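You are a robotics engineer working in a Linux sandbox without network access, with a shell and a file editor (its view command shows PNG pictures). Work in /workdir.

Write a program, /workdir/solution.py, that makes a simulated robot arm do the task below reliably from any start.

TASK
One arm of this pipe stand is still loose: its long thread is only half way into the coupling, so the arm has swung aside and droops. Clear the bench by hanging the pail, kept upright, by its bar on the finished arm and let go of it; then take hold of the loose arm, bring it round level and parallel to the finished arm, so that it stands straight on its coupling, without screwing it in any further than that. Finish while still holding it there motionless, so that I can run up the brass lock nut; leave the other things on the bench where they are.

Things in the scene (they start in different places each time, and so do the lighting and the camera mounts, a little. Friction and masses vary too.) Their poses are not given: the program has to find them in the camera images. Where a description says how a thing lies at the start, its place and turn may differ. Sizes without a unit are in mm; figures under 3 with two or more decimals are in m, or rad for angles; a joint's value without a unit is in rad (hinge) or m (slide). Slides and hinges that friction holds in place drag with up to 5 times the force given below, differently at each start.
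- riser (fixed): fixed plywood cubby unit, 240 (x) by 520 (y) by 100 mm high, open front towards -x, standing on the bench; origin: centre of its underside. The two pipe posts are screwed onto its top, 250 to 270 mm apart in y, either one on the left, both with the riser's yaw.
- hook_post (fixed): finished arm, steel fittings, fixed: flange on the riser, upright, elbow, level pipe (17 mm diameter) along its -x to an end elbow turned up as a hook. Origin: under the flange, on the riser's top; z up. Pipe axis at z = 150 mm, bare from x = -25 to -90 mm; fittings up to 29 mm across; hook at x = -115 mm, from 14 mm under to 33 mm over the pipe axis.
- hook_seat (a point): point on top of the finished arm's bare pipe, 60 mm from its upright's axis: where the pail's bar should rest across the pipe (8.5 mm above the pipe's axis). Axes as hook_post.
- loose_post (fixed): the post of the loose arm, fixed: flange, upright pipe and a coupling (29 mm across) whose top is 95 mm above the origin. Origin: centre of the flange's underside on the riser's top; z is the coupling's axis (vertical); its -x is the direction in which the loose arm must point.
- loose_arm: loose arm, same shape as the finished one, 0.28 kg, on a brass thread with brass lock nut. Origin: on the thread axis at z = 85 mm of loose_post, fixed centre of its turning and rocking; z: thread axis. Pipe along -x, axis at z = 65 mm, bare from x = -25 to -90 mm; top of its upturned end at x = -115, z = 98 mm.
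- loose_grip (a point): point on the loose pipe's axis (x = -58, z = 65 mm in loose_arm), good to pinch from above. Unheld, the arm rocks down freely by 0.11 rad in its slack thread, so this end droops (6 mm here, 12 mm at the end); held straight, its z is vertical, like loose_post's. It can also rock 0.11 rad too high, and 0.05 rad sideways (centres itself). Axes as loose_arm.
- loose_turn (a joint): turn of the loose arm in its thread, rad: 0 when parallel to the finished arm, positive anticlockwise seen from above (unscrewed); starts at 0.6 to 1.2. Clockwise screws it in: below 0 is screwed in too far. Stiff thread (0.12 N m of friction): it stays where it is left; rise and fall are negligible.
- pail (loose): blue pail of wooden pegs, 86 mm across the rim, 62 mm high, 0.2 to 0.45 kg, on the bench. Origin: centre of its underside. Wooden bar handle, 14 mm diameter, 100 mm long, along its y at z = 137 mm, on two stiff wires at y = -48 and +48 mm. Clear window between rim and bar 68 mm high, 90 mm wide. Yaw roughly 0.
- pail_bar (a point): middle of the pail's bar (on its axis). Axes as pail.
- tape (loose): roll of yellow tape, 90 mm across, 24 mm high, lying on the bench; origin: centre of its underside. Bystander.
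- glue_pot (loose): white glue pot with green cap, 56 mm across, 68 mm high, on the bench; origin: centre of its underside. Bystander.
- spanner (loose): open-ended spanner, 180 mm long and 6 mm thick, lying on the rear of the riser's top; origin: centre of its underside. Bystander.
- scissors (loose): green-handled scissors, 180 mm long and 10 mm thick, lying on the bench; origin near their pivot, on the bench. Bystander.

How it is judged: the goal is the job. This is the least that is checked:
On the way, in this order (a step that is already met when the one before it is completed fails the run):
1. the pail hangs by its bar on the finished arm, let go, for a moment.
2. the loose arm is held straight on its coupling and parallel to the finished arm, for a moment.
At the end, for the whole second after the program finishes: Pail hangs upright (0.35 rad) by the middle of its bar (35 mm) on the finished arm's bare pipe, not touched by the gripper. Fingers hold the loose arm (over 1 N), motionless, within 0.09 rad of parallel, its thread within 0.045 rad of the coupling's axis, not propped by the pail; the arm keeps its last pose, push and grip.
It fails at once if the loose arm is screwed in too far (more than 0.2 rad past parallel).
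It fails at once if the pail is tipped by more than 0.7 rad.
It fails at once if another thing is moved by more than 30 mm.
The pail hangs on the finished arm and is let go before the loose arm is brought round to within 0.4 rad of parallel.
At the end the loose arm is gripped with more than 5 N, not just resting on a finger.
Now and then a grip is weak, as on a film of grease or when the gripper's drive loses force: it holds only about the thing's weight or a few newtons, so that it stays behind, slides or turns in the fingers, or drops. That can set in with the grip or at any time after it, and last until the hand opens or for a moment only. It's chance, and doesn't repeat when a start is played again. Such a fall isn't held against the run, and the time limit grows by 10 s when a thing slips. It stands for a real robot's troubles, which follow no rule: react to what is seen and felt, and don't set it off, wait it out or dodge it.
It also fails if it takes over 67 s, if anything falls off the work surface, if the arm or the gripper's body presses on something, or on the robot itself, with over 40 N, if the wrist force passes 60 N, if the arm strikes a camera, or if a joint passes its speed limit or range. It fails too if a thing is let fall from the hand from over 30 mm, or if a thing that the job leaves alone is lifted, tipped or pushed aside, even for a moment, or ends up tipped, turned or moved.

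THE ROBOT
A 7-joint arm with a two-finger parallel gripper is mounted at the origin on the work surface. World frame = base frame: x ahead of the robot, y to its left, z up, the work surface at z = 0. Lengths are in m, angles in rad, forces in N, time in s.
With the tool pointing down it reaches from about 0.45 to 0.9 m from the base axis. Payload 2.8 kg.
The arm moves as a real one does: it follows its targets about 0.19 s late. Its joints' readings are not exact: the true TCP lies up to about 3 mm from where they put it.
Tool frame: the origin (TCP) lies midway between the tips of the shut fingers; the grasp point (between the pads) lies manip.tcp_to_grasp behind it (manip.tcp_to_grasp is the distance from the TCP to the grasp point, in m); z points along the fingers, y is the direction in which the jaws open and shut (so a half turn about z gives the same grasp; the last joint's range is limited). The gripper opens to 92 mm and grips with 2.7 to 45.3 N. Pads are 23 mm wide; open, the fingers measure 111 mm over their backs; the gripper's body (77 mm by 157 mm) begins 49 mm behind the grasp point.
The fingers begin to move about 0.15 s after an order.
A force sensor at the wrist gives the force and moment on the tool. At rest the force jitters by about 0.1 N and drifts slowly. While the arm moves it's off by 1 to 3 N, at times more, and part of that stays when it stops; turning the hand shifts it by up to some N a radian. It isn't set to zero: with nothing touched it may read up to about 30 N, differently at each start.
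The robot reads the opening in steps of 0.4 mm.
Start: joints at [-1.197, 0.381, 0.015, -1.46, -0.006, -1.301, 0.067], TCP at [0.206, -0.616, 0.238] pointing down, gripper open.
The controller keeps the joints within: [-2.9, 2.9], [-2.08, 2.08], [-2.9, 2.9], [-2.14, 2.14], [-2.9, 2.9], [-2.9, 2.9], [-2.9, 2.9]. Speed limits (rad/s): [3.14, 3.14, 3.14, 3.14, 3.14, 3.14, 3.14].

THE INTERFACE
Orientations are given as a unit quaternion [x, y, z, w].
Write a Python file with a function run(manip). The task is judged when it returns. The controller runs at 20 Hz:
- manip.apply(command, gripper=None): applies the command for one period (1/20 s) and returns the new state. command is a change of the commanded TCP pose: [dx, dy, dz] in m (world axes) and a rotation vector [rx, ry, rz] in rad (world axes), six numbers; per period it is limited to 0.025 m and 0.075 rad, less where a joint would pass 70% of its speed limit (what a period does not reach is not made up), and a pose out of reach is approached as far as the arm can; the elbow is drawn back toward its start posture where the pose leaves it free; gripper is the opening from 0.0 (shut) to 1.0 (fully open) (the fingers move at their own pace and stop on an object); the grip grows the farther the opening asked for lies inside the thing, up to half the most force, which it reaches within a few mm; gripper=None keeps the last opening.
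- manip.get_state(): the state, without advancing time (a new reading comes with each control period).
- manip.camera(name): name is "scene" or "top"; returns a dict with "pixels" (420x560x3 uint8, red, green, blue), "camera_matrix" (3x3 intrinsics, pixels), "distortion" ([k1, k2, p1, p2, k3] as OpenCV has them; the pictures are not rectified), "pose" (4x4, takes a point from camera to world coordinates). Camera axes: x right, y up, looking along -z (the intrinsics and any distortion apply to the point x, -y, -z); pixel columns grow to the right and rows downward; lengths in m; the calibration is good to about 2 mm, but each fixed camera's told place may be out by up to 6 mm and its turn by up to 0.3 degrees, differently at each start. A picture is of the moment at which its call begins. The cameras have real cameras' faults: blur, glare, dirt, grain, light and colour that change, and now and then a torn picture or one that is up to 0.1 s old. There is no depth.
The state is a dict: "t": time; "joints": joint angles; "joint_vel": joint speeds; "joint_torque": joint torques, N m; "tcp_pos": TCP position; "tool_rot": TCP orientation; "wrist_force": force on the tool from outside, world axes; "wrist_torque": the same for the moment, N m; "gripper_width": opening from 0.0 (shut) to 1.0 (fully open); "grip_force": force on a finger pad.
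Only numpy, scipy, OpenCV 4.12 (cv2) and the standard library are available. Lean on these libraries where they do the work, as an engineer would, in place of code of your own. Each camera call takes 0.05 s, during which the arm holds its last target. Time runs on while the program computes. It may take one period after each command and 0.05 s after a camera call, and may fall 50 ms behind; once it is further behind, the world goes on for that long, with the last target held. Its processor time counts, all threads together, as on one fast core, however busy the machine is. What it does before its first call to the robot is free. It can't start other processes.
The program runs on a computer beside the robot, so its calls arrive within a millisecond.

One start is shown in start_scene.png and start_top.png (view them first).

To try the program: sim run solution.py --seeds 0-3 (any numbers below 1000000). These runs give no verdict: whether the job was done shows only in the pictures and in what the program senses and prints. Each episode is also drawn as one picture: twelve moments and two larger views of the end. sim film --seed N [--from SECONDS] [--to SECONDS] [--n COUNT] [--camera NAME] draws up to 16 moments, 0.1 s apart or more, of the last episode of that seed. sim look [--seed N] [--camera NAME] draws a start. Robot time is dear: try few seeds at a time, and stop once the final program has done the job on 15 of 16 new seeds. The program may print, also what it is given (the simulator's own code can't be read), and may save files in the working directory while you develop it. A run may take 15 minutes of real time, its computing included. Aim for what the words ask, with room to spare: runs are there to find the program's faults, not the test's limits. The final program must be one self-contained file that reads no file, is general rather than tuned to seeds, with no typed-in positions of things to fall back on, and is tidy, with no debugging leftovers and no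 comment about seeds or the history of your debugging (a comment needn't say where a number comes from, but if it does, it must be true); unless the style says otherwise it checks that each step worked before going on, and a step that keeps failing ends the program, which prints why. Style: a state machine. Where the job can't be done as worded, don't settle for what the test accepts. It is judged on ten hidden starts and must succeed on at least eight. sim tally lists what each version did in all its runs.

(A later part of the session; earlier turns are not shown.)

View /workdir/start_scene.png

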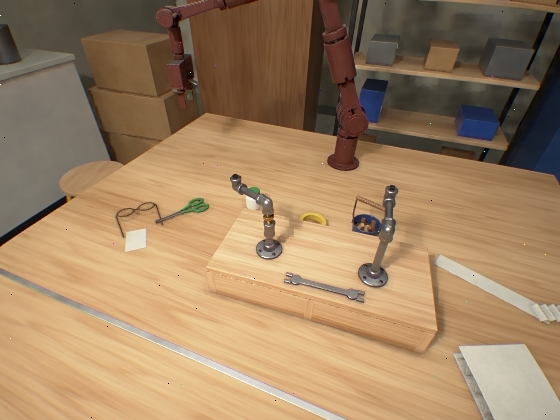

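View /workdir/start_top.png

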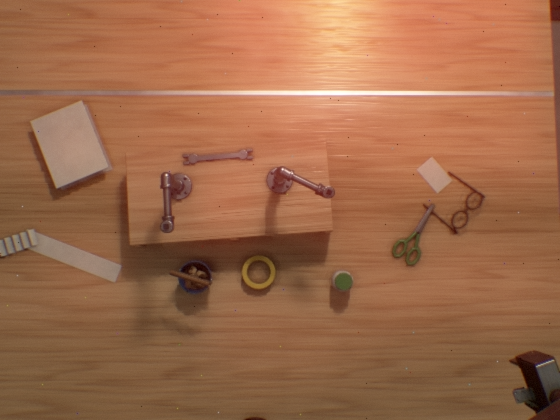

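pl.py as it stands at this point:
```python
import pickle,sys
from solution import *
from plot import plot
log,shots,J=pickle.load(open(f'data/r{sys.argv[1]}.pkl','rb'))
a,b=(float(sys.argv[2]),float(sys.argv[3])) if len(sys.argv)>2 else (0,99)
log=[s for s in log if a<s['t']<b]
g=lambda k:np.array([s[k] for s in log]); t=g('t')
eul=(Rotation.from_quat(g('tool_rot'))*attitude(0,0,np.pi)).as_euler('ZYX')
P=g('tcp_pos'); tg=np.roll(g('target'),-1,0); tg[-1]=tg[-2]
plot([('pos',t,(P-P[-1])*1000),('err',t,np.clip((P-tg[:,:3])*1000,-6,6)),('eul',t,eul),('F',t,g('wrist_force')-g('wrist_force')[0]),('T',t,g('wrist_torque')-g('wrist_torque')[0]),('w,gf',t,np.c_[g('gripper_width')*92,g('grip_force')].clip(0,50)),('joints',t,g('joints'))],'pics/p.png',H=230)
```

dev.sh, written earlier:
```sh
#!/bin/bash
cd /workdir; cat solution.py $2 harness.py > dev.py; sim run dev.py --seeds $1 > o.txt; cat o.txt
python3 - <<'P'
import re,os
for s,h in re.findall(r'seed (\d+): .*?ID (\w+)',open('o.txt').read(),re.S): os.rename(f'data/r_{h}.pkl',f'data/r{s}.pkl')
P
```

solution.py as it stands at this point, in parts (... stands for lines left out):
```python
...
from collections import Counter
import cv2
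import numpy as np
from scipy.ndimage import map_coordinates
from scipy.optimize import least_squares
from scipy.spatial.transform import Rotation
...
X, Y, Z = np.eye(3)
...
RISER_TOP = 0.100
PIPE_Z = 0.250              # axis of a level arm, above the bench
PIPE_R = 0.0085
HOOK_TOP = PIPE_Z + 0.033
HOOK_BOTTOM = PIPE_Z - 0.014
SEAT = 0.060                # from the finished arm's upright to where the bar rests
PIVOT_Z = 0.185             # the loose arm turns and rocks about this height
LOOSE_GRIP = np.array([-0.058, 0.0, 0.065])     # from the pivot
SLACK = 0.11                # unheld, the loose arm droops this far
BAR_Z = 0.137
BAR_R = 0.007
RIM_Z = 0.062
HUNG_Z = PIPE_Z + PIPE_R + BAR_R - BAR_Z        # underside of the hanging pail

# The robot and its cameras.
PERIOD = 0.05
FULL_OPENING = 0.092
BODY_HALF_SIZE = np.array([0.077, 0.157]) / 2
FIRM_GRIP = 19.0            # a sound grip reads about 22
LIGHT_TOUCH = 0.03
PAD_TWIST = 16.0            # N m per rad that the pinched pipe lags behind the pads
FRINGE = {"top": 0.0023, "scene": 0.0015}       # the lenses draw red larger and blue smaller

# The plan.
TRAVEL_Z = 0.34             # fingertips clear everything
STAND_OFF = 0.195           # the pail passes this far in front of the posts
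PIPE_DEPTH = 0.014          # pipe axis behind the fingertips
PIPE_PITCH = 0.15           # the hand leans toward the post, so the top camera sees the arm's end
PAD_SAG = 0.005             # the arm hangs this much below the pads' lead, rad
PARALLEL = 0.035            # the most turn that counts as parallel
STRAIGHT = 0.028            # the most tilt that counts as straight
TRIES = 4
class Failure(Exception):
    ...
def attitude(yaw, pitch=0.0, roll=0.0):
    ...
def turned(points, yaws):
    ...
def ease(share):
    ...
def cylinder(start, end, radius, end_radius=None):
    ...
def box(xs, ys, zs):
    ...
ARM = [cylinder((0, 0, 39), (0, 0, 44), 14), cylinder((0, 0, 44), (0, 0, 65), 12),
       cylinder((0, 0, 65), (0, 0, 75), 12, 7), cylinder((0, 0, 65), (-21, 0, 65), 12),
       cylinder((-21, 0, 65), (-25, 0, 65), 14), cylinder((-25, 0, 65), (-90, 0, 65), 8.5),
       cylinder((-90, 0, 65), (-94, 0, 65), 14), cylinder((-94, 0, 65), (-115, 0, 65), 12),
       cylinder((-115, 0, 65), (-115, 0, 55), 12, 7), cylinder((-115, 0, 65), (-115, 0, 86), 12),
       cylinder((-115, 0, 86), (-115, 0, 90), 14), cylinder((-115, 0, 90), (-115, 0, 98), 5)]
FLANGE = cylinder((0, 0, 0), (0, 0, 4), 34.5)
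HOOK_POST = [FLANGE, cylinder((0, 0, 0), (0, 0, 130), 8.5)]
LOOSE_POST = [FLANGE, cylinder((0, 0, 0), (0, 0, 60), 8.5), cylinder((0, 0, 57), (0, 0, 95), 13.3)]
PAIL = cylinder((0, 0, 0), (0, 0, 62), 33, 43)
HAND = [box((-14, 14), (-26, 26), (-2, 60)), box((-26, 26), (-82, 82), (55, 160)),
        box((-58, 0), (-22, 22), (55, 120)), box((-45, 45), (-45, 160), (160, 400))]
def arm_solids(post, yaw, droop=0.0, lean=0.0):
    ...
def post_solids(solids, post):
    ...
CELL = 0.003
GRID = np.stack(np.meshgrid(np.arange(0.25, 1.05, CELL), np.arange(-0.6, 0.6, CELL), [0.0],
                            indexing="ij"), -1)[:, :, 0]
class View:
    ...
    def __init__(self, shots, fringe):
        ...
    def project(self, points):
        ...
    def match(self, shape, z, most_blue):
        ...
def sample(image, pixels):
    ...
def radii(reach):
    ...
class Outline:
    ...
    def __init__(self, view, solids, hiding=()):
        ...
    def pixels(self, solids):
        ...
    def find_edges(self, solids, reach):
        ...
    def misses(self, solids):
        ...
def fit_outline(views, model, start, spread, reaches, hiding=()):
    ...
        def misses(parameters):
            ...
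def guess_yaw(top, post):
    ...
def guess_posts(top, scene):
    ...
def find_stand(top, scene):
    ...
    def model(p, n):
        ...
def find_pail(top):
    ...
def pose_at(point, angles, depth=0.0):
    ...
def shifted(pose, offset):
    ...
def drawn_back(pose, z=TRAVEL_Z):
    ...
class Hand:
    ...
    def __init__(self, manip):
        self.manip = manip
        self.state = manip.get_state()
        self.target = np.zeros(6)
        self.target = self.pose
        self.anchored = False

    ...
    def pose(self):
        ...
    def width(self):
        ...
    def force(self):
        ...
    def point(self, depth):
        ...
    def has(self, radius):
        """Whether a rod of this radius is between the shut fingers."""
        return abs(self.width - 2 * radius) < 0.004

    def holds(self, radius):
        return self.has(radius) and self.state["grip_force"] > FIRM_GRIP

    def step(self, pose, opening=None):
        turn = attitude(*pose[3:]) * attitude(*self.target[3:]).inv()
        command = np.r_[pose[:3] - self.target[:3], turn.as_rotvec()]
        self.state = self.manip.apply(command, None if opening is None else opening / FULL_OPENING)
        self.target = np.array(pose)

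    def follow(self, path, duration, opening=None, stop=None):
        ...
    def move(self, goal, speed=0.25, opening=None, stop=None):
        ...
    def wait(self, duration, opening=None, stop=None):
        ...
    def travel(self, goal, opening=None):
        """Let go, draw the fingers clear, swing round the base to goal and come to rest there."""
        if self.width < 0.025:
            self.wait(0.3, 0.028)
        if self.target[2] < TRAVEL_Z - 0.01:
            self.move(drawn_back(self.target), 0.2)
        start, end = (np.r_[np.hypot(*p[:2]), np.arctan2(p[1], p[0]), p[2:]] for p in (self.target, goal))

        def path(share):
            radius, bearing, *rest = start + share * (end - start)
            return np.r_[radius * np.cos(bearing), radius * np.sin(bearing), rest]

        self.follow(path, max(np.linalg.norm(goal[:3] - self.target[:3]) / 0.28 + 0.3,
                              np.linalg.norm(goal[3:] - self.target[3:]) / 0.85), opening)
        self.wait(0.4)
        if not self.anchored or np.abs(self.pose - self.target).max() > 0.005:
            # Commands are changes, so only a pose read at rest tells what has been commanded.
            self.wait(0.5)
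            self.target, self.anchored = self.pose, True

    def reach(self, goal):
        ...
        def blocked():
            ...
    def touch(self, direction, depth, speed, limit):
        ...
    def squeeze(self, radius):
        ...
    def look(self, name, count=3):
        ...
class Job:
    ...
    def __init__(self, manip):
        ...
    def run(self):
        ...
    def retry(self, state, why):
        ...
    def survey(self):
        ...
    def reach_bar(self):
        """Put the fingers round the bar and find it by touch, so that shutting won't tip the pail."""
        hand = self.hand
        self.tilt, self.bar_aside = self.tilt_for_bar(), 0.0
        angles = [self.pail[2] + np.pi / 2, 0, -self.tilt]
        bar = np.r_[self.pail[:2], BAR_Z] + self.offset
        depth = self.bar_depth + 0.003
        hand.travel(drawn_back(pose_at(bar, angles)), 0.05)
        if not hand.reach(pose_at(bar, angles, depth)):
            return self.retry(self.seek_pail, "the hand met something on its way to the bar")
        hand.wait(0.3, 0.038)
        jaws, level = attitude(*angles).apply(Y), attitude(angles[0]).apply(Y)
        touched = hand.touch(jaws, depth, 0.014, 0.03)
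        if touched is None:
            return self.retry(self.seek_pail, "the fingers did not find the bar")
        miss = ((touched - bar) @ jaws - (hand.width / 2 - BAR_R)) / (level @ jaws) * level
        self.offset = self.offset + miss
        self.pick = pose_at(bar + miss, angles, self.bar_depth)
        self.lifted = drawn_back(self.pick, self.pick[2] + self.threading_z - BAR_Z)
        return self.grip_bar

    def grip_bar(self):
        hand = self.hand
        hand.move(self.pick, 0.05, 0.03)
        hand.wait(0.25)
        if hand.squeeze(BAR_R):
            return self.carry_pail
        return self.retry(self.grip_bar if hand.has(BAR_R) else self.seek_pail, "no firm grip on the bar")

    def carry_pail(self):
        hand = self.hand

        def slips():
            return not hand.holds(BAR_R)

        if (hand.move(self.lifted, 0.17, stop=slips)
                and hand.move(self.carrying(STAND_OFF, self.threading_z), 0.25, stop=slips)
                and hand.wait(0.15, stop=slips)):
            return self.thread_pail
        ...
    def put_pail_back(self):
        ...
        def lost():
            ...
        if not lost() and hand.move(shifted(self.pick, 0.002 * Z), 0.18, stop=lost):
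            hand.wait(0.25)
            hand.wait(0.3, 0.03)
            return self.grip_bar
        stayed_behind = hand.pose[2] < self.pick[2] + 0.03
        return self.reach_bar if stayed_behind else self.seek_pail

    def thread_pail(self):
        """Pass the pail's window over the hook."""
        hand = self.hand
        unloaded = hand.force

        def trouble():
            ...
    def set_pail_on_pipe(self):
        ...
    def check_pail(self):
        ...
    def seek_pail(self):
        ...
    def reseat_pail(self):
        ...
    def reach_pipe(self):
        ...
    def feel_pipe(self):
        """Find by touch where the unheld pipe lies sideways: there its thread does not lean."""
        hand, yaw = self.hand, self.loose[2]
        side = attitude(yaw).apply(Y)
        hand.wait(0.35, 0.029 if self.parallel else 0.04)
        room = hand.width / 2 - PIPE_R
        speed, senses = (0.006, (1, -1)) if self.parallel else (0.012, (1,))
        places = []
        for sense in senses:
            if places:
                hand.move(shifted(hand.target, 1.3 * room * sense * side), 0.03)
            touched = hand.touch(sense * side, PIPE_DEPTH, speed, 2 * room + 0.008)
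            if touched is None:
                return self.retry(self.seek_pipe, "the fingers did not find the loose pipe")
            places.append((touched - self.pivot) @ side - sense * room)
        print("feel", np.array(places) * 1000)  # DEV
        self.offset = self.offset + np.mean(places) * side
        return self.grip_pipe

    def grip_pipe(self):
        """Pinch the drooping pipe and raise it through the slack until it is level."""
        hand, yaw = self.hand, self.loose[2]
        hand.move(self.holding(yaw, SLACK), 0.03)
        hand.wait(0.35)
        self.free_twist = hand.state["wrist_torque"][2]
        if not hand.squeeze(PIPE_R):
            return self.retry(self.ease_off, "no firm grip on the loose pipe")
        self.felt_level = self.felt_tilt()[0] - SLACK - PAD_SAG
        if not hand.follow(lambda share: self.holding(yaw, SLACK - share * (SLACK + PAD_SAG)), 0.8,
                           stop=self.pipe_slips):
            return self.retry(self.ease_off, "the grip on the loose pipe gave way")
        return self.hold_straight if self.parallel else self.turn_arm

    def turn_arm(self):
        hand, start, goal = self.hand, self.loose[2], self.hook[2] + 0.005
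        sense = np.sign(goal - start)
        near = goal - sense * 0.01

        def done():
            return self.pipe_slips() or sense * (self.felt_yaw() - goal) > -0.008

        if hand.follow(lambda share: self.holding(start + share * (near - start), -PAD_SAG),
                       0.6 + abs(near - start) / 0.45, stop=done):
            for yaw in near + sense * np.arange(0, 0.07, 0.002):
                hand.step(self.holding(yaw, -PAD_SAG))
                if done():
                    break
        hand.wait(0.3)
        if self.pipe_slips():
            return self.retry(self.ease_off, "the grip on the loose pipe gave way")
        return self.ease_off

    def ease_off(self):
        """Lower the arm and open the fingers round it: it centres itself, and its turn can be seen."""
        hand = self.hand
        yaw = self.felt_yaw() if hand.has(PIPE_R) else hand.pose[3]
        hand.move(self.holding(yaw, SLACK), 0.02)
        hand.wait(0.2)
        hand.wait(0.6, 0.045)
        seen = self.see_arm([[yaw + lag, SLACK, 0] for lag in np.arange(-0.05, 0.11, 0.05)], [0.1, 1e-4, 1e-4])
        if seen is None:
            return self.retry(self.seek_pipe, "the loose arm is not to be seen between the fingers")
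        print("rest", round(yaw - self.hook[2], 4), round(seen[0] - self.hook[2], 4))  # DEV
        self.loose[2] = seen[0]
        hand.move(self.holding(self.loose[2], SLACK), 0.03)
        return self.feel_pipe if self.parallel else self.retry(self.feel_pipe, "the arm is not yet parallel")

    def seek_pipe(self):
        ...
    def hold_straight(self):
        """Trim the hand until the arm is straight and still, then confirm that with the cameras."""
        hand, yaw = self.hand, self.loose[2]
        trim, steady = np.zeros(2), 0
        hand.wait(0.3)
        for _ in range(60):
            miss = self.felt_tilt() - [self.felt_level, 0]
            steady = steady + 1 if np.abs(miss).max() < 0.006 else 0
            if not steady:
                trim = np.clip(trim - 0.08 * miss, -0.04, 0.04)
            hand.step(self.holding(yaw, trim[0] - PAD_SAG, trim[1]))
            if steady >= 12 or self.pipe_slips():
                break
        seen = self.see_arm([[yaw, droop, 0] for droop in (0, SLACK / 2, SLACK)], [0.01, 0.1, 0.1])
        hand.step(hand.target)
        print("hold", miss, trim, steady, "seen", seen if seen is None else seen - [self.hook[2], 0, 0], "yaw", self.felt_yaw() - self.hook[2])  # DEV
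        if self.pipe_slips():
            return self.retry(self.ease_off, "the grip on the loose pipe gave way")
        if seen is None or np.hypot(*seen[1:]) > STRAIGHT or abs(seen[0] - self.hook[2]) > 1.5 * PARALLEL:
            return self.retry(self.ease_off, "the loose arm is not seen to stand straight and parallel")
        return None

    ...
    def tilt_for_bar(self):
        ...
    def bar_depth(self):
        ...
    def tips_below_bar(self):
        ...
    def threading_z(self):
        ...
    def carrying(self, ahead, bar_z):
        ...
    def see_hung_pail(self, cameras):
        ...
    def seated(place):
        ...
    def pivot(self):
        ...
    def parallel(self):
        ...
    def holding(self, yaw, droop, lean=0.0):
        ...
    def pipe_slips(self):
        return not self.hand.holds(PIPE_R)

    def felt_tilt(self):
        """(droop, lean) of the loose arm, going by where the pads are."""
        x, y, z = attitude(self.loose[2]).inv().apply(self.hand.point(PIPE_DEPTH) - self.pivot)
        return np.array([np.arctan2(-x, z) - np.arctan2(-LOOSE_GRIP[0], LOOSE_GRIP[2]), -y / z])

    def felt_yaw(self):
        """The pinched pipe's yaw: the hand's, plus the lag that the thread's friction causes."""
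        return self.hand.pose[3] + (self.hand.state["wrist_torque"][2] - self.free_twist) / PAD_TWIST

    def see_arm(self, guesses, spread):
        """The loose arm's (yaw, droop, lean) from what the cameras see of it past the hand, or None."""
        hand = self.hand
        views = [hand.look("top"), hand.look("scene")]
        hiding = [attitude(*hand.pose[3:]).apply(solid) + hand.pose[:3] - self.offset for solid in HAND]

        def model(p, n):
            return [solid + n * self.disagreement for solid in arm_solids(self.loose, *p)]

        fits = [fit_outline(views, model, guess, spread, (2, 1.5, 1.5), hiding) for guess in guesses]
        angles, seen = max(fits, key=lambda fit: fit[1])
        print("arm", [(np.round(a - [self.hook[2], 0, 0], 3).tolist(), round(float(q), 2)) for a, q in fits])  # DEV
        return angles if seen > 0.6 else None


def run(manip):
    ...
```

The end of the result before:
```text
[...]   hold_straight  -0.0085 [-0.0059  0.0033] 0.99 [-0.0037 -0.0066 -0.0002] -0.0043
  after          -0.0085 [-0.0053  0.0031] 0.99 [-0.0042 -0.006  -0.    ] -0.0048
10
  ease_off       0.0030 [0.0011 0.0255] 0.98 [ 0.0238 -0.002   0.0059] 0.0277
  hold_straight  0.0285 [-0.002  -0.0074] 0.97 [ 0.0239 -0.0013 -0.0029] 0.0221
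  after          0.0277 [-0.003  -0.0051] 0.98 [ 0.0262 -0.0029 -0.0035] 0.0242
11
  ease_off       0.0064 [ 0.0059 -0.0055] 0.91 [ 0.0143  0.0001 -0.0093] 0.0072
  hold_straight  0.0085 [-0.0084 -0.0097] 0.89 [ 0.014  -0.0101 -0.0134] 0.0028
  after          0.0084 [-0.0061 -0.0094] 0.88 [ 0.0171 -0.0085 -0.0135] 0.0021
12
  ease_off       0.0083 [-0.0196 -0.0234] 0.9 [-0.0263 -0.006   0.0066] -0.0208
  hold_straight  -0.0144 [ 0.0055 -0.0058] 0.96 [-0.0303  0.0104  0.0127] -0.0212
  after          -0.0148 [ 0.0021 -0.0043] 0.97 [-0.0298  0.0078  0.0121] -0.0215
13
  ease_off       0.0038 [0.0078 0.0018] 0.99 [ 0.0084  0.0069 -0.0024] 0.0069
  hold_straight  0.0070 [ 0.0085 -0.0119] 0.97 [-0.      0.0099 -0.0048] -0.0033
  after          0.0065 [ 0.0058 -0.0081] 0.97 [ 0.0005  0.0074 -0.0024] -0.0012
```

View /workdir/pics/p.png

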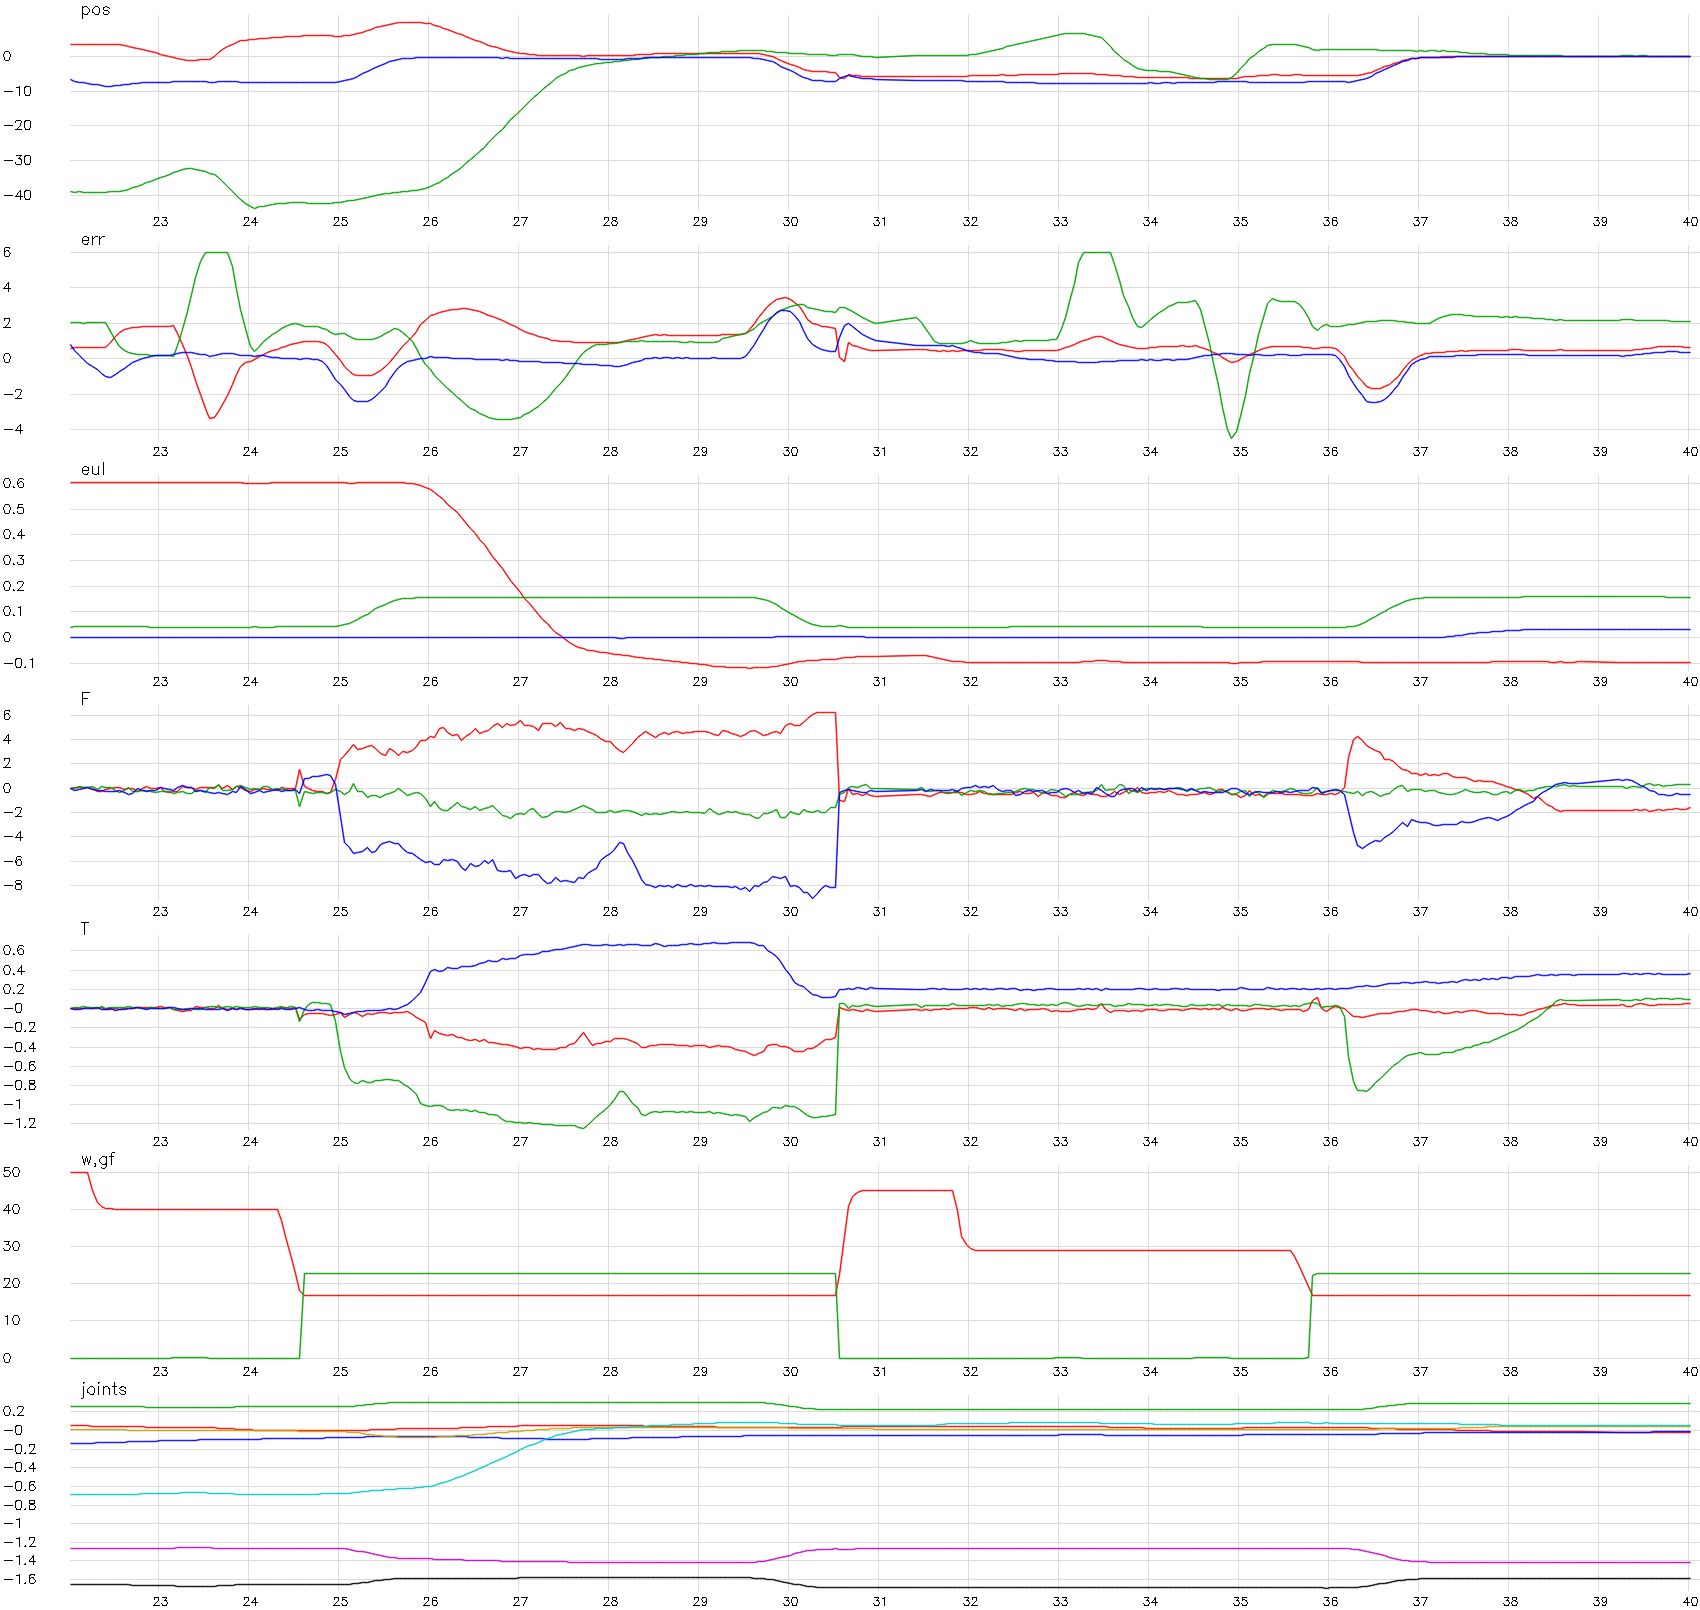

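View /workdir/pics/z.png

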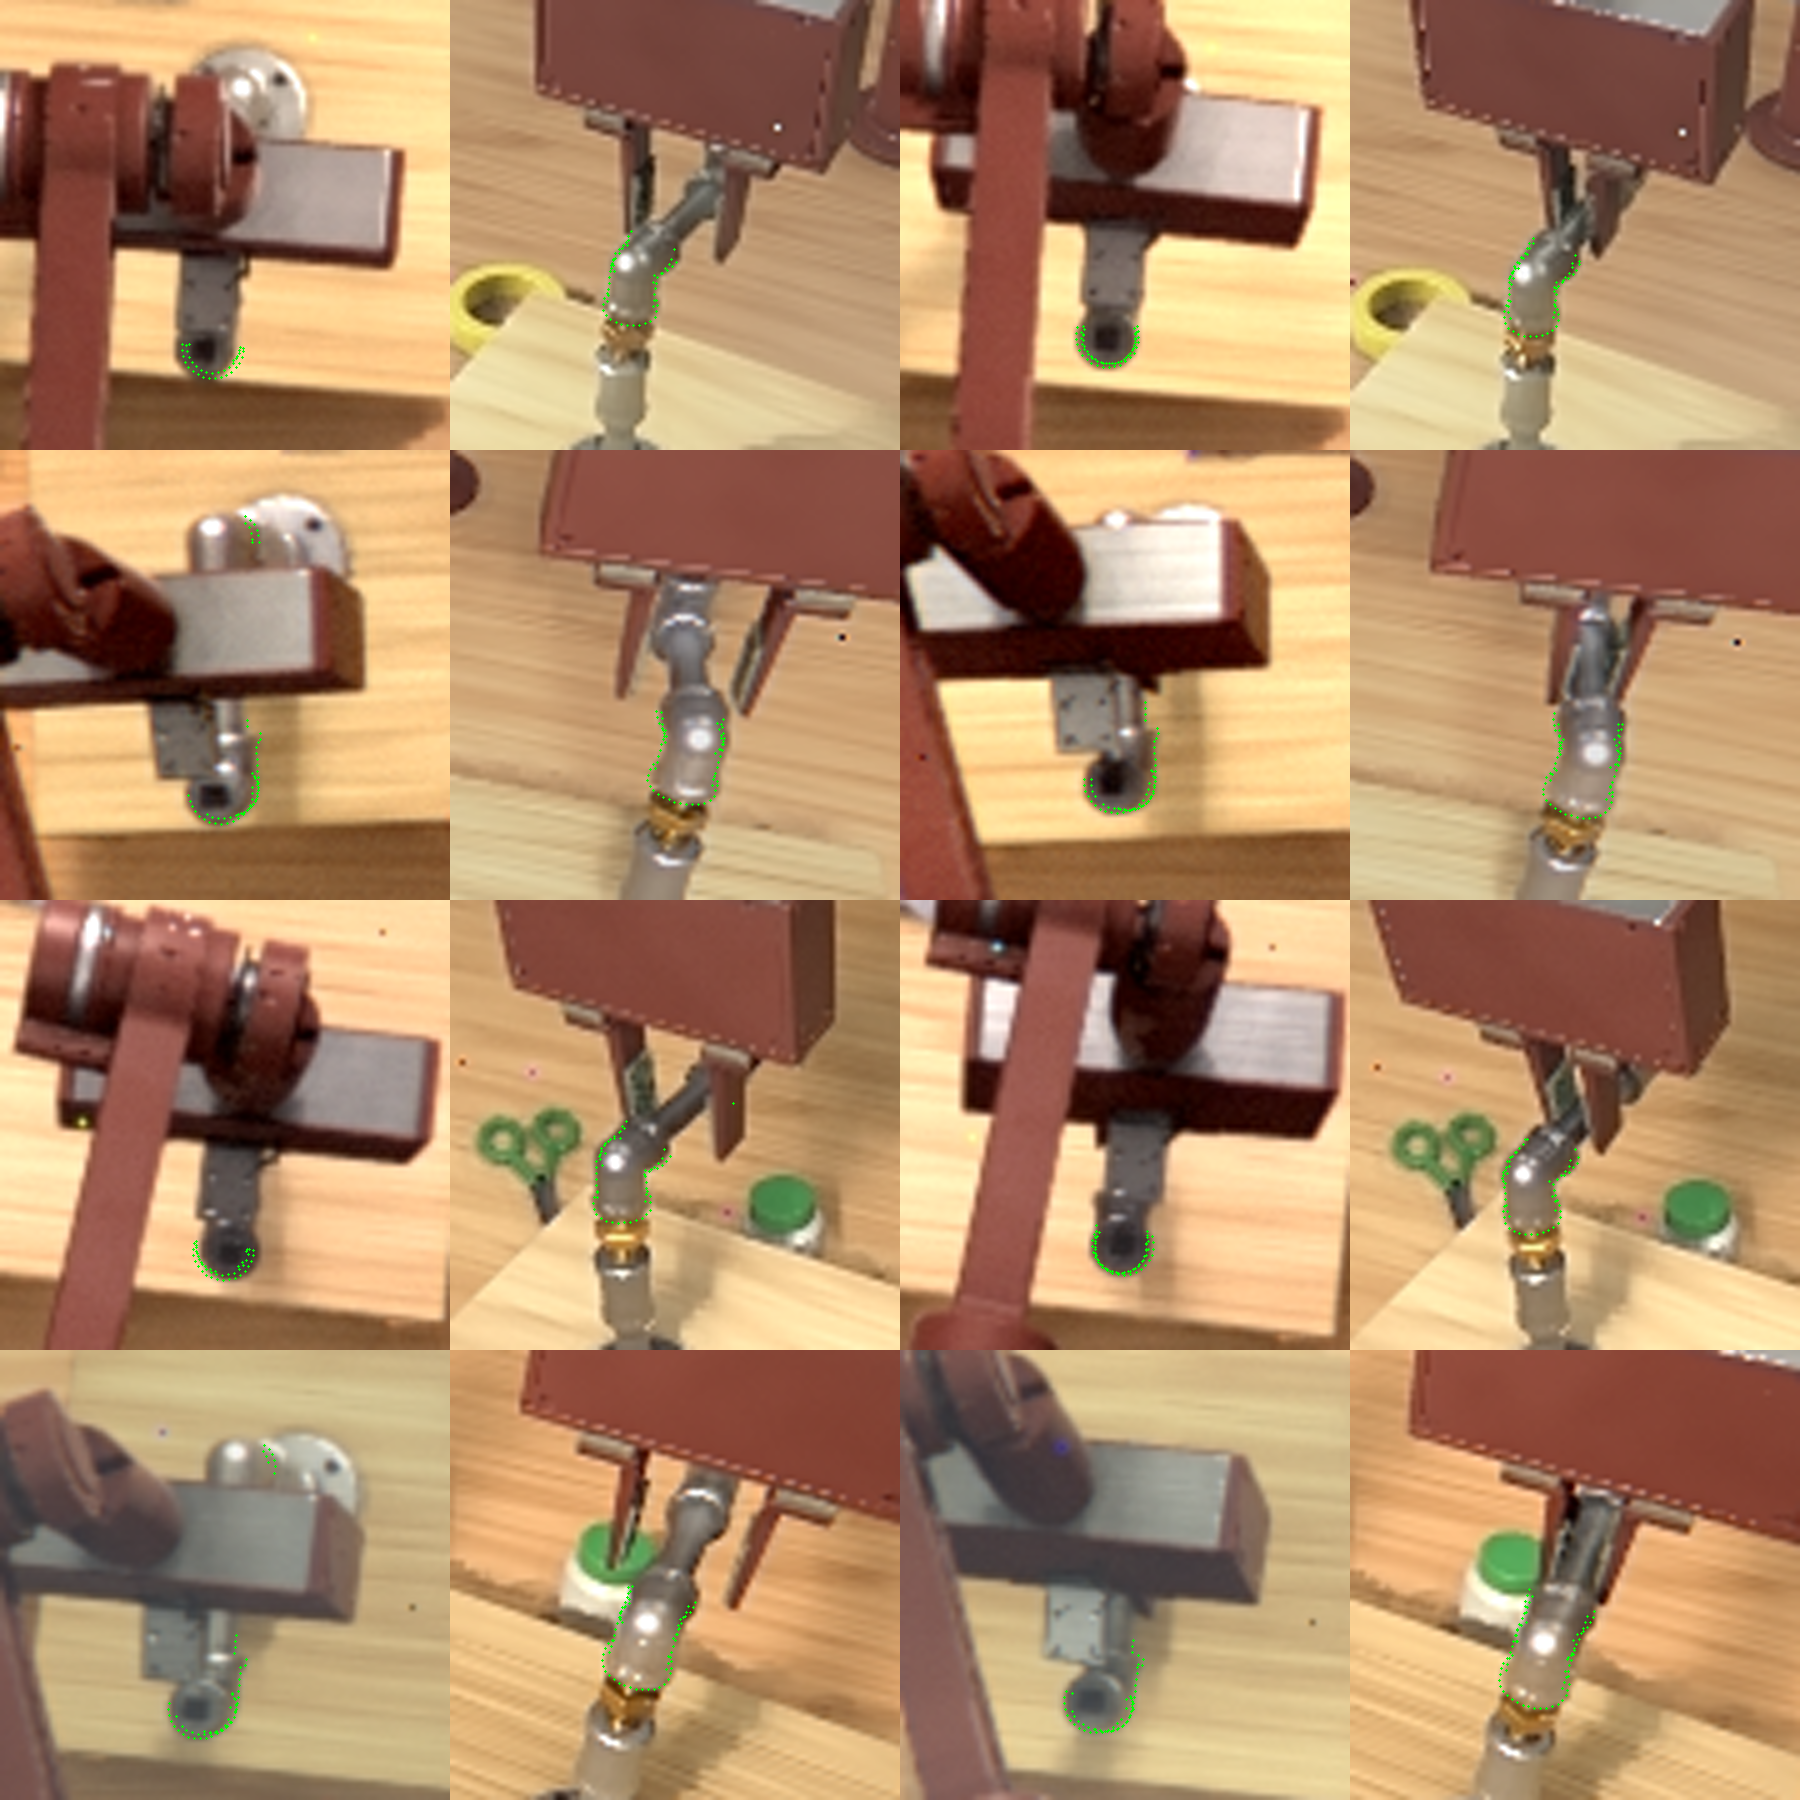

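```bash
cd /workdir; python3 - <<'E'
s=open('solution.py').read()
def rep(a,b):
    global s
    assert s.count(a)==1,a
    s=s.replace(a,b)
rep("PAD_TWIST = 16.0            # N m per rad that the pinched pipe lags behind the pads\n","")
rep("PERIOD = 0.05\n","PERIOD = 0.05\nSTART_TCP = [0.206, -0.616, 0.238]              # what the arm is commanded to at the start\n")
rep('''        self.target = self.pose
        self.anchored = False
''','''        self.target = np.r_[START_TCP, self.pose[3:]]
''')
rep('''        if not self.anchored or np.abs(self.pose - self.target).max() > 0.005:
            # Commands are changes, so only a pose read at rest tells what has been commanded.
            self.wait(0.5)
            self.target, self.anchored = self.pose, True
''','''        if self.astray():
            self.wait(0.6)
        if self.astray():
            # Commands are changes, and the controller does not make up what it could not follow.
            self.target = self.pose
''')
rep('''    def step(self, pose''','''    def astray(self):
        miss = np.abs(self.pose - self.target)
        return miss[:3].max() > 0.005 or miss[3:].max() > 0.02

    def step(self, pose''')
rep('''        self.free_twist = hand.state["wrist_torque"][2]
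''','')
a=s.index("    def turn_arm"); b=s.index("    def ease_off")
s=s[:a]+'''    def turn_arm(self):
        """Swing the hand round to parallel, then on by as much as the pipe is seen to lag in the pads."""
        goal = self.hook[2] + 0.008
        sense = np.sign(goal - self.loose[2])
        if self.swing_to(goal):
            seen = self.see_arm([[goal - sense * lag, 0, 0] for lag in (0.02, 0.07)], [0.05, 0.05, 0.05])
            if seen is None or self.swing_to(goal + sense * np.clip(sense * (goal - seen[0]), 0, 0.08)):
                self.loose[2] = goal
                return self.ease_off
        self.loose[2] = self.hand.target[3]
        return self.retry(self.ease_off, "the grip on the loose pipe gave way")

'''+s[b:]
rep('''        hand = self.hand
        yaw = self.felt_yaw() if hand.has(PIPE_R) else hand.pose[3]
''','''        hand, yaw = self.hand, self.loose[2]
''')
a=s.index("    def felt_yaw"); b=s.index("    def see_arm")
s=s[:a]+'''    def swing_to(self, yaw):
        """Take the hand, and the level arm in it, round the post. False if the grip gives way."""
        hand, start = self.hand, self.hand.target[3]
        return (hand.follow(lambda share: self.holding(start + share * (yaw - start), -PAD_SAG),
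                            0.4 + abs(yaw - start) / 0.42, stop=self.pipe_slips)
                and hand.wait(0.35, stop=self.pipe_slips))

'''+s[b:]
rep(''', "yaw", self.felt_yaw() - self.hook[2])''',')')
open('solution.py','w').write(s)
E
cat > f_tilt.py <<'E'
Job.tilt_for_bar=lambda self:0.35
E
cat > f_drop.py <<'E'
# opens the fingers once, at a chosen place
def FAULT(r,g):
    j=r.job; h=j.hand
    if not hasattr(r,'k'): r.k=0
    if r.k==0 and r.name=='thread_pail':
        ahead=(np.r_[j.hook[:2],0]+j.offset-h.pose[:3])@attitude(j.hook[2]).apply(X)
        if ahead<0.128: r.k=1; r.n=0
    if r.k==1:
        r.n+=1
        if r.n<5: return 0.22
        r.k=2; return 0.0 if g is None else g
    return g
E
cat > f_weak.py <<'E'
# weak grips that last until the hand is opened: once in transit, once during the turn
def FAULT(r,g):
    if not hasattr(r,'seen'): r.seen={}; r.on=None
    r.seen[r.name]=r.seen.get(r.name,0)+1
    if r.name=='carry_pail' and r.seen[r.name]==32: r.on=0.0132
    if r.name=='turn_arm' and r.seen[r.name]==25: r.on=0.0168
    if r.on is not None:
        if g is not None and g>0.2: r.on=None; return g
        return (r.on-(0 if r.job.hand.width>0.011 else .013))/0.092
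    return g
E
./dev.sh 12 f_tilt.py; ./dev.sh 4 f_drop.py; ./dev.sh 5 f_weak.py
```

```text
seed 12: ran (49.97 s, 0.22 s of it while the program computed)
  peaks (forces smoothed over 0.04 s; joint_speed as a share of its limit): {'wrist_N': 1.43, 'joint_speed': 0.68}
  printed:
    9.9 s: the fingers did not find the bar
    pail top [ 0.0585 -0.0176] 0.2
    22.5 s: the fingers did not find the bar
    pail top [ 0.0595 -0.0176] 0.2
    35.0 s: the fingers did not find the bar
    pail top [ 0.0589 -0.0176] 0.2
    47.6 s: the fingers did not find the bar
    STOPPED the fingers did not find the bar, 4 times over
    survey@0.0 reach_bar@0.0 seek_pail@9.9 reach_bar@14.7 seek_pail@22.5 reach_bar@27.2 seek_pail@35.0 reach_bar@39.8
    tilt 0.35 offset [-0.0009 -0.001  -0.    ] dis [-0.0016 -0.0018 -0.0057]
    ID e643cb
seed 12 drawn, picture: /workdir/pics/film_31_12.png
1 run
seed 4: ran (41.48 s, 0.47 s of it while the program computed)
  peaks (forces smoothed over 0.04 s; joint_speed as a share of its limit): {'wrist_N': 9.2, 'joint_speed': 0.27}
  printed:
    13.4 s: the pail fell from the fingers at the hook
    pail top [ 0.0614 -0.0005] 0.95
    pail scene [0.0518 0.0005] 0.93
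    feel [-1.7534]
    arm [([0.028, -0.01, -0.005], 0.97), ([0.027, -0.01, -0.004], 0.98)]
    arm [([0.002, 0.11, 0.0], 0.99), ([0.002, 0.11, 0.0], 0.99), ([0.003, 0.11, 0.0], 0.98), ([0.047, 0.11, -0.0], 0.69)]
    rest 0.008 0.0025
    feel [-0.0913  0.4402]
    arm [([0.004, -0.006, -0.008], 0.98), ([0.004, -0.006, -0.008], 0.97), ([0.004, -0.005, -0.008], 0.96)]
    hold [0.0023 0.0003] [0. 0.] 12 seen [ 0.0038 -0.0058 -0.0075]
    DONE
    survey@0.0 reach_bar@0.0 grip_bar@8.8 carry_pail@10.2 thread_pail@12.3 seek_pail@13.4 reach_pipe@17.9 feel_pipe@22.5 grip_pipe@23.9 turn_arm@26.4 ease_off@30.1 feel_pipe@32.2 grip_pipe@35.5 hold_straight@37.7
    tilt 0.0 offset [ 0.0018 -0.0009  0.    ] dis [0.0022 0.0006 0.0039]
    ID 7dcc27
seed 4 drawn, picture: /workdir/pics/film_32_4.png
1 run
seed 5: ran (51.68 s, 0.68 s of it while the program computed)
  peaks (forces smoothed over 0.04 s; joint_speed as a share of its limit): {'wrist_N': 6.92, 'joint_speed': 0.49}
  printed:
    12.2 s: the grip on the bar gave way
    pail scene [ 0.0569 -0.0028] 0.97
    feel [0.0743]
    31.9 s: the grip on the loose pipe gave way
    arm [([0.138, 0.11, 0.0], 0.71), ([0.225, 0.11, -0.0], 0.94), ([0.226, 0.11, -0.0], 0.95), ([0.229, 0.11, -0.0], 0.94)]
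    rest 0.1866 0.2263
    34.1 s: the arm is not yet parallel
    feel [-0.6541]
    arm [([0.03, -0.003, -0.0], 0.98), ([0.032, -0.003, -0.001], 0.95)]
    arm [([-0.009, 0.11, -0.0], 0.9), ([-0.007, 0.11, -0.0], 0.87), ([-0.002, 0.11, -0.0], 0.89), ([0.026, 0.11, -0.0], 0.58)]
    rest 0.008 -0.0094
    feel [-0.7404 -0.1342]
    arm [([0.004, -0.008, -0.012], 0.96), ([0.003, -0.008, -0.012], 0.97), ([0.001, 0.008, -0.013], 0.77)]
    hold [-0.0019 -0.0024] [0. 0.] 12 seen [ 0.003  -0.0082 -0.0122]
    DONE
    survey@0.0 reach_bar@0.0 grip_bar@8.9 carry_pail@10.3 put_pail_back@12.2 grip_bar@14.6 carry_pail@15.7 thread_pail@18.4 set_pail_on_pipe@19.6 check_pail@22.6 reach_pipe@24.8 feel_pipe@26.4 grip_pipe@27.9 turn_arm@30.4 ease_off@31.9 feel_pipe@34.1 grip_pipe@35.6 turn_arm@38.0 ease_off@40.5 feel_pipe@42.7 grip_pipe@45.7 hold_straight@47.9
    tilt 0.0 offset [-0.0011 -0.0021  0.    ] dis [ 0.0013 -0.0024  0.0012]
    ID b0ab65
seed 5 drawn, picture: /workdir/pics/film_33_5.png
1 run
```

```bash
cd /workdir; python3 pl.py 12 3 15; cat > kin.py <<'E'
import pickle,glob
from solution import *
np.set_printoptions(precision=4,suppress=True,linewidth=150)
L=[s for i in (0,3,5,11,12) for s in pickle.load(open(f'data/r{i}.pkl','rb'))[0][::6]]
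q=np.array([s['joints'] for s in L]); P=np.array([s['tcp_pos'] for s in L]); A=Rotation.from_quat([s['tool_rot'] for s in L]).apply(Z)
def f(p):
    W=P-p[0]*A-[0,0,p[1]]; return np.linalg.norm(W,axis=1)-np.sqrt(p[2]**2+p[3]**2+2*p[2]*p[3]*np.cos(q[:,3])+p[4])
r=least_squares(f,[.3,.2,.45,.45,0]); print(r.x,np.abs(r.fun).max(), q.min(0),q.max(0))
for i in range(14):
    l=pickle.load(open(f'data/r{i}.pkl','rb'))[0]; print(i,np.min([s['joints'][3] for s in l]))
E
python3 kin.py
```

View /workdir/pics/p.png

```text
[0.1529 0.1115 0.4763 0.4547 0.0062] 0.02534405134986717 [-1.206  -0.5397 -0.8976 -2.1361 -0.3078 -1.7462 -2.2822] [ 0.9709  0.5424  0.4952 -0.9465  0.2913 -0.8006  0.4551]
0 -2.0414219856645364
1 -1.9832465899511518
2 -2.0240790580976884
3 -2.020628657490663
4 -2.0678986017975105
5 -2.008930860900825
6 -2.0355648406247484
7 -2.0566518943421808
8 -1.9586587078278723
9 -1.9832378857219284
10 -2.0448786587510077
11 -2.0814658196750324
12 -2.136062774227594
13 -1.986990695425822
```

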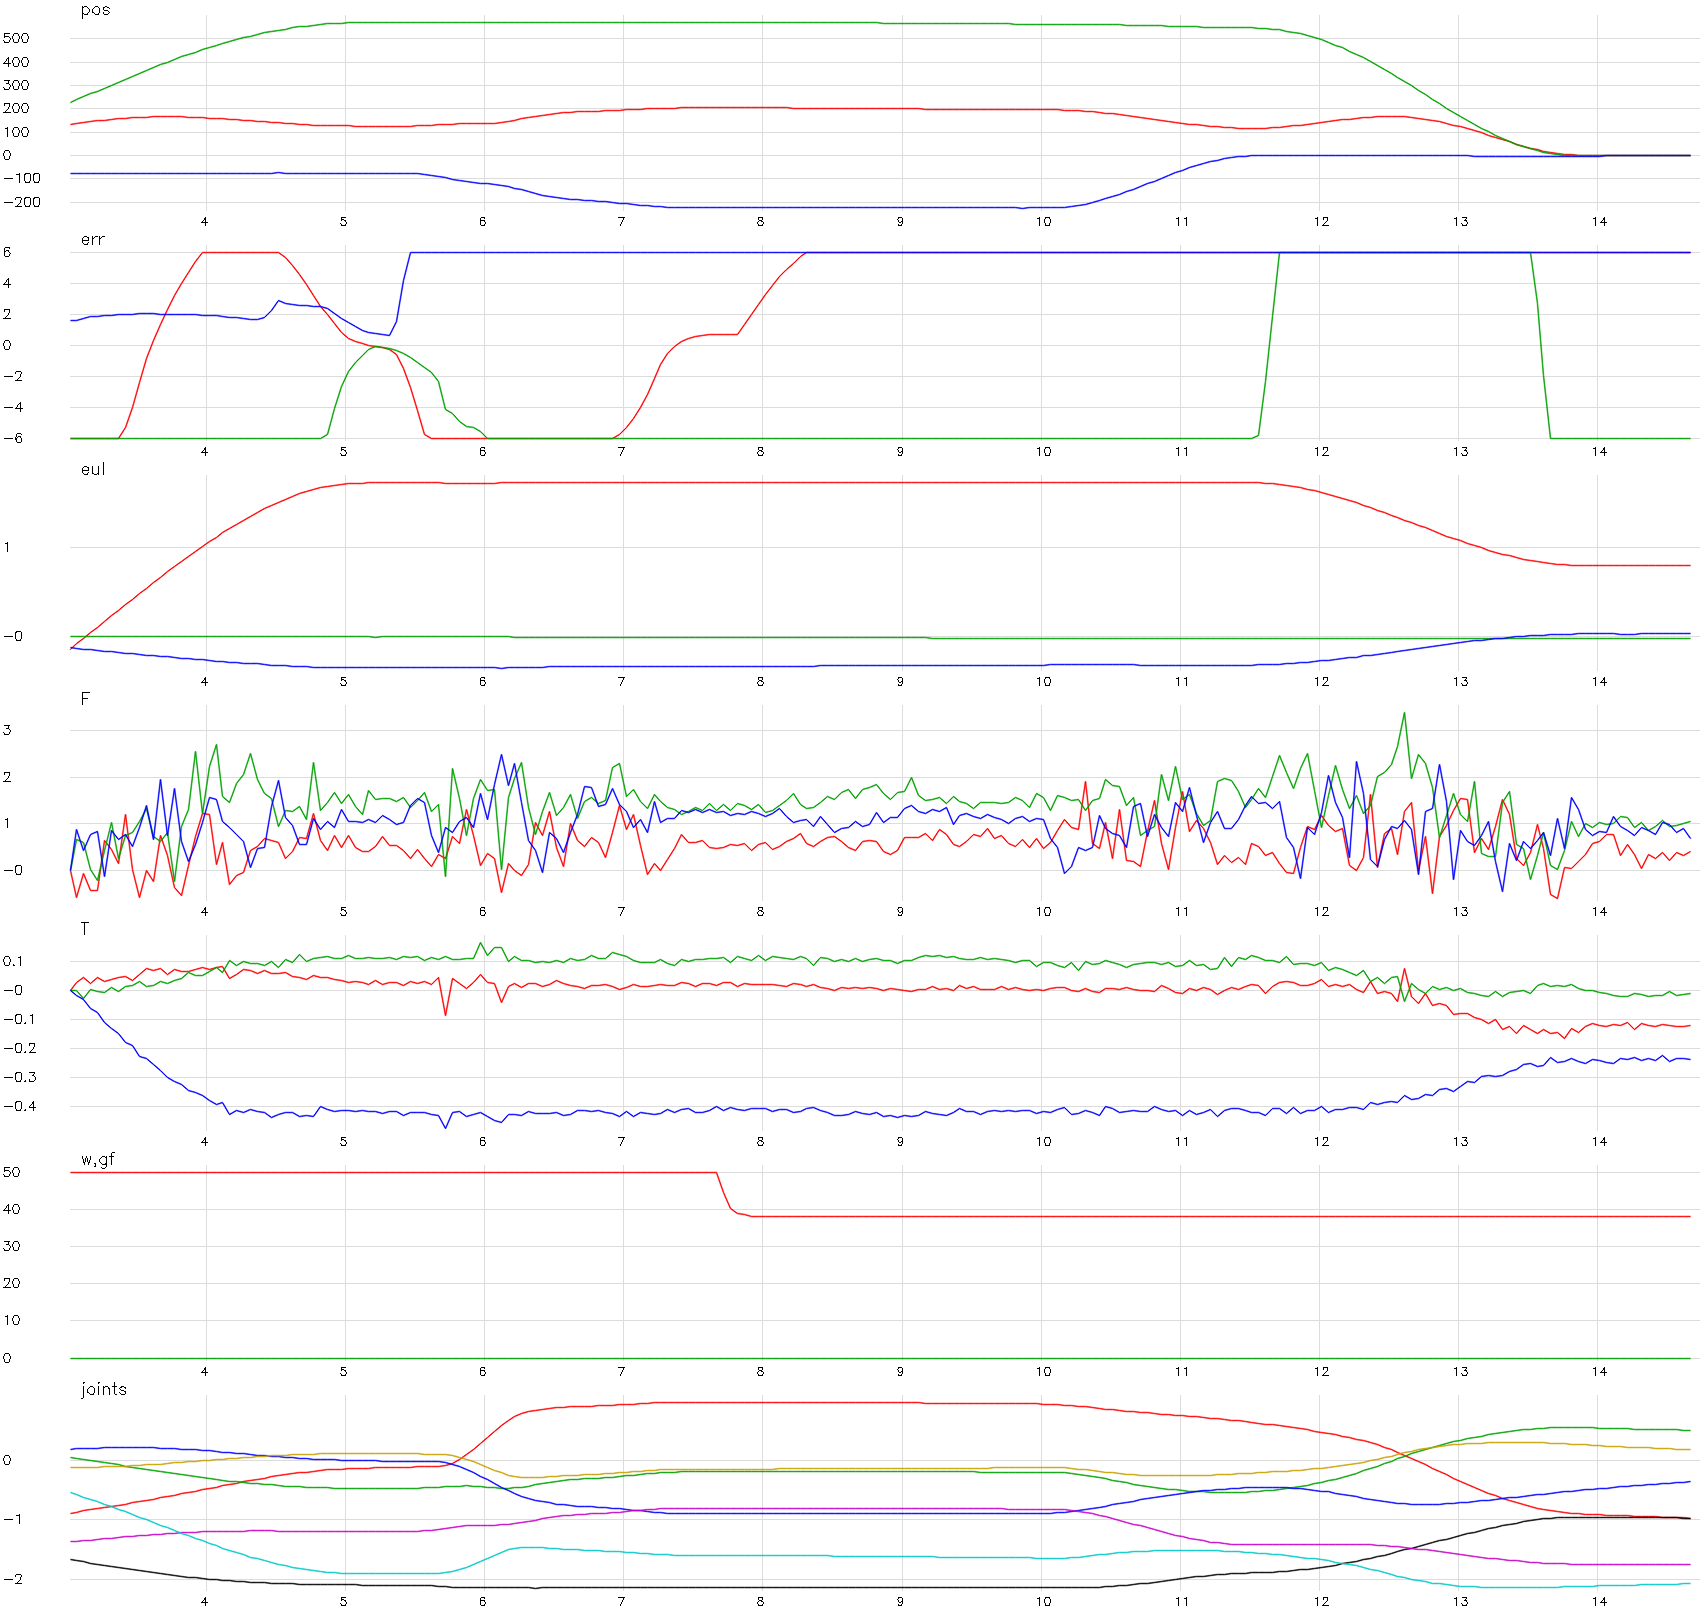

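```bash
cd /workdir; cat > kin.py <<'E'
import pickle,itertools
from solution import *
np.set_printoptions(precision=4,suppress=True,linewidth=150)
L=[s for i in (0,3,5,11,12) for s in pickle.load(open(f'data/r{i}.pkl','rb'))[0][::6]]
q=np.array([s['joints'] for s in L]); P=np.array([s['tcp_pos'] for s in L]); R=Rotation.from_quat([s['tool_rot'] for s in L])
best=None
for sg in itertools.product((1,-1),repeat=7):
    Rs=[];r=Rotation.identity(len(q))
    for k in range(7): r=r*Rotation.from_rotvec(np.outer(q[:,k]*sg[k],Z if k%2==0 else Y)); Rs.append(r)
    d=r.inv()*R; e=(d*d[0].inv()).magnitude().max()
    if best is None or e<best[0]: best=(e,sg,Rs)
print(best[:2]); Rs=best[2]
A=np.concatenate([np.tile(np.eye(3),(len(q),1,1))]+[r.as_matrix() for r in Rs],2).reshape(-1,24)
x=np.linalg.lstsq(A,P.ravel(),rcond=1e-4)[0]; print(x.reshape(8,3),np.abs(A@x-P.ravel()).max())
x=x.reshape(8,3); l3=x[6,2]+x[7,2]; h=x[0,2]+x[1,2]
D=np.linalg.norm(P-l3*R.apply(Z)-h*Z,axis=1); print(l3,h)
for a in(-2.13,-2.1,-2.07,-2.03,-2): m=abs(q[:,3]-a)<.005; print(a,D[m].min(),D[m].max())
E
python3 kin.py
```

```text
(np.float64(7.660616037571436e-16), (1, 1, 1, -1, 1, -1, 1))
[[-0.     -0.      0.1053]
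 [-0.      0.0335  0.1053]
 [-0.      0.0335  0.2438]
 [-0.     -0.0339  0.2438]
 [ 0.     -0.0339  0.2419]
 [-0.     -0.02    0.2419]
 [ 0.     -0.02    0.1477]
 [ 0.     -0.      0.1477]] 2.6367796834847468e-15
0.29537000000000013 0.21055000000000018
-2.13 0.43704960618787114 0.4637450364732544
-2.1 0.45749565930685365 0.484371440116153
-2.07 0.49377143487324343 0.4994892041266185
-2.03 0.4940682843010359 0.5235342149731771
-2 0.5087435542190337 0.5391216705784327
```

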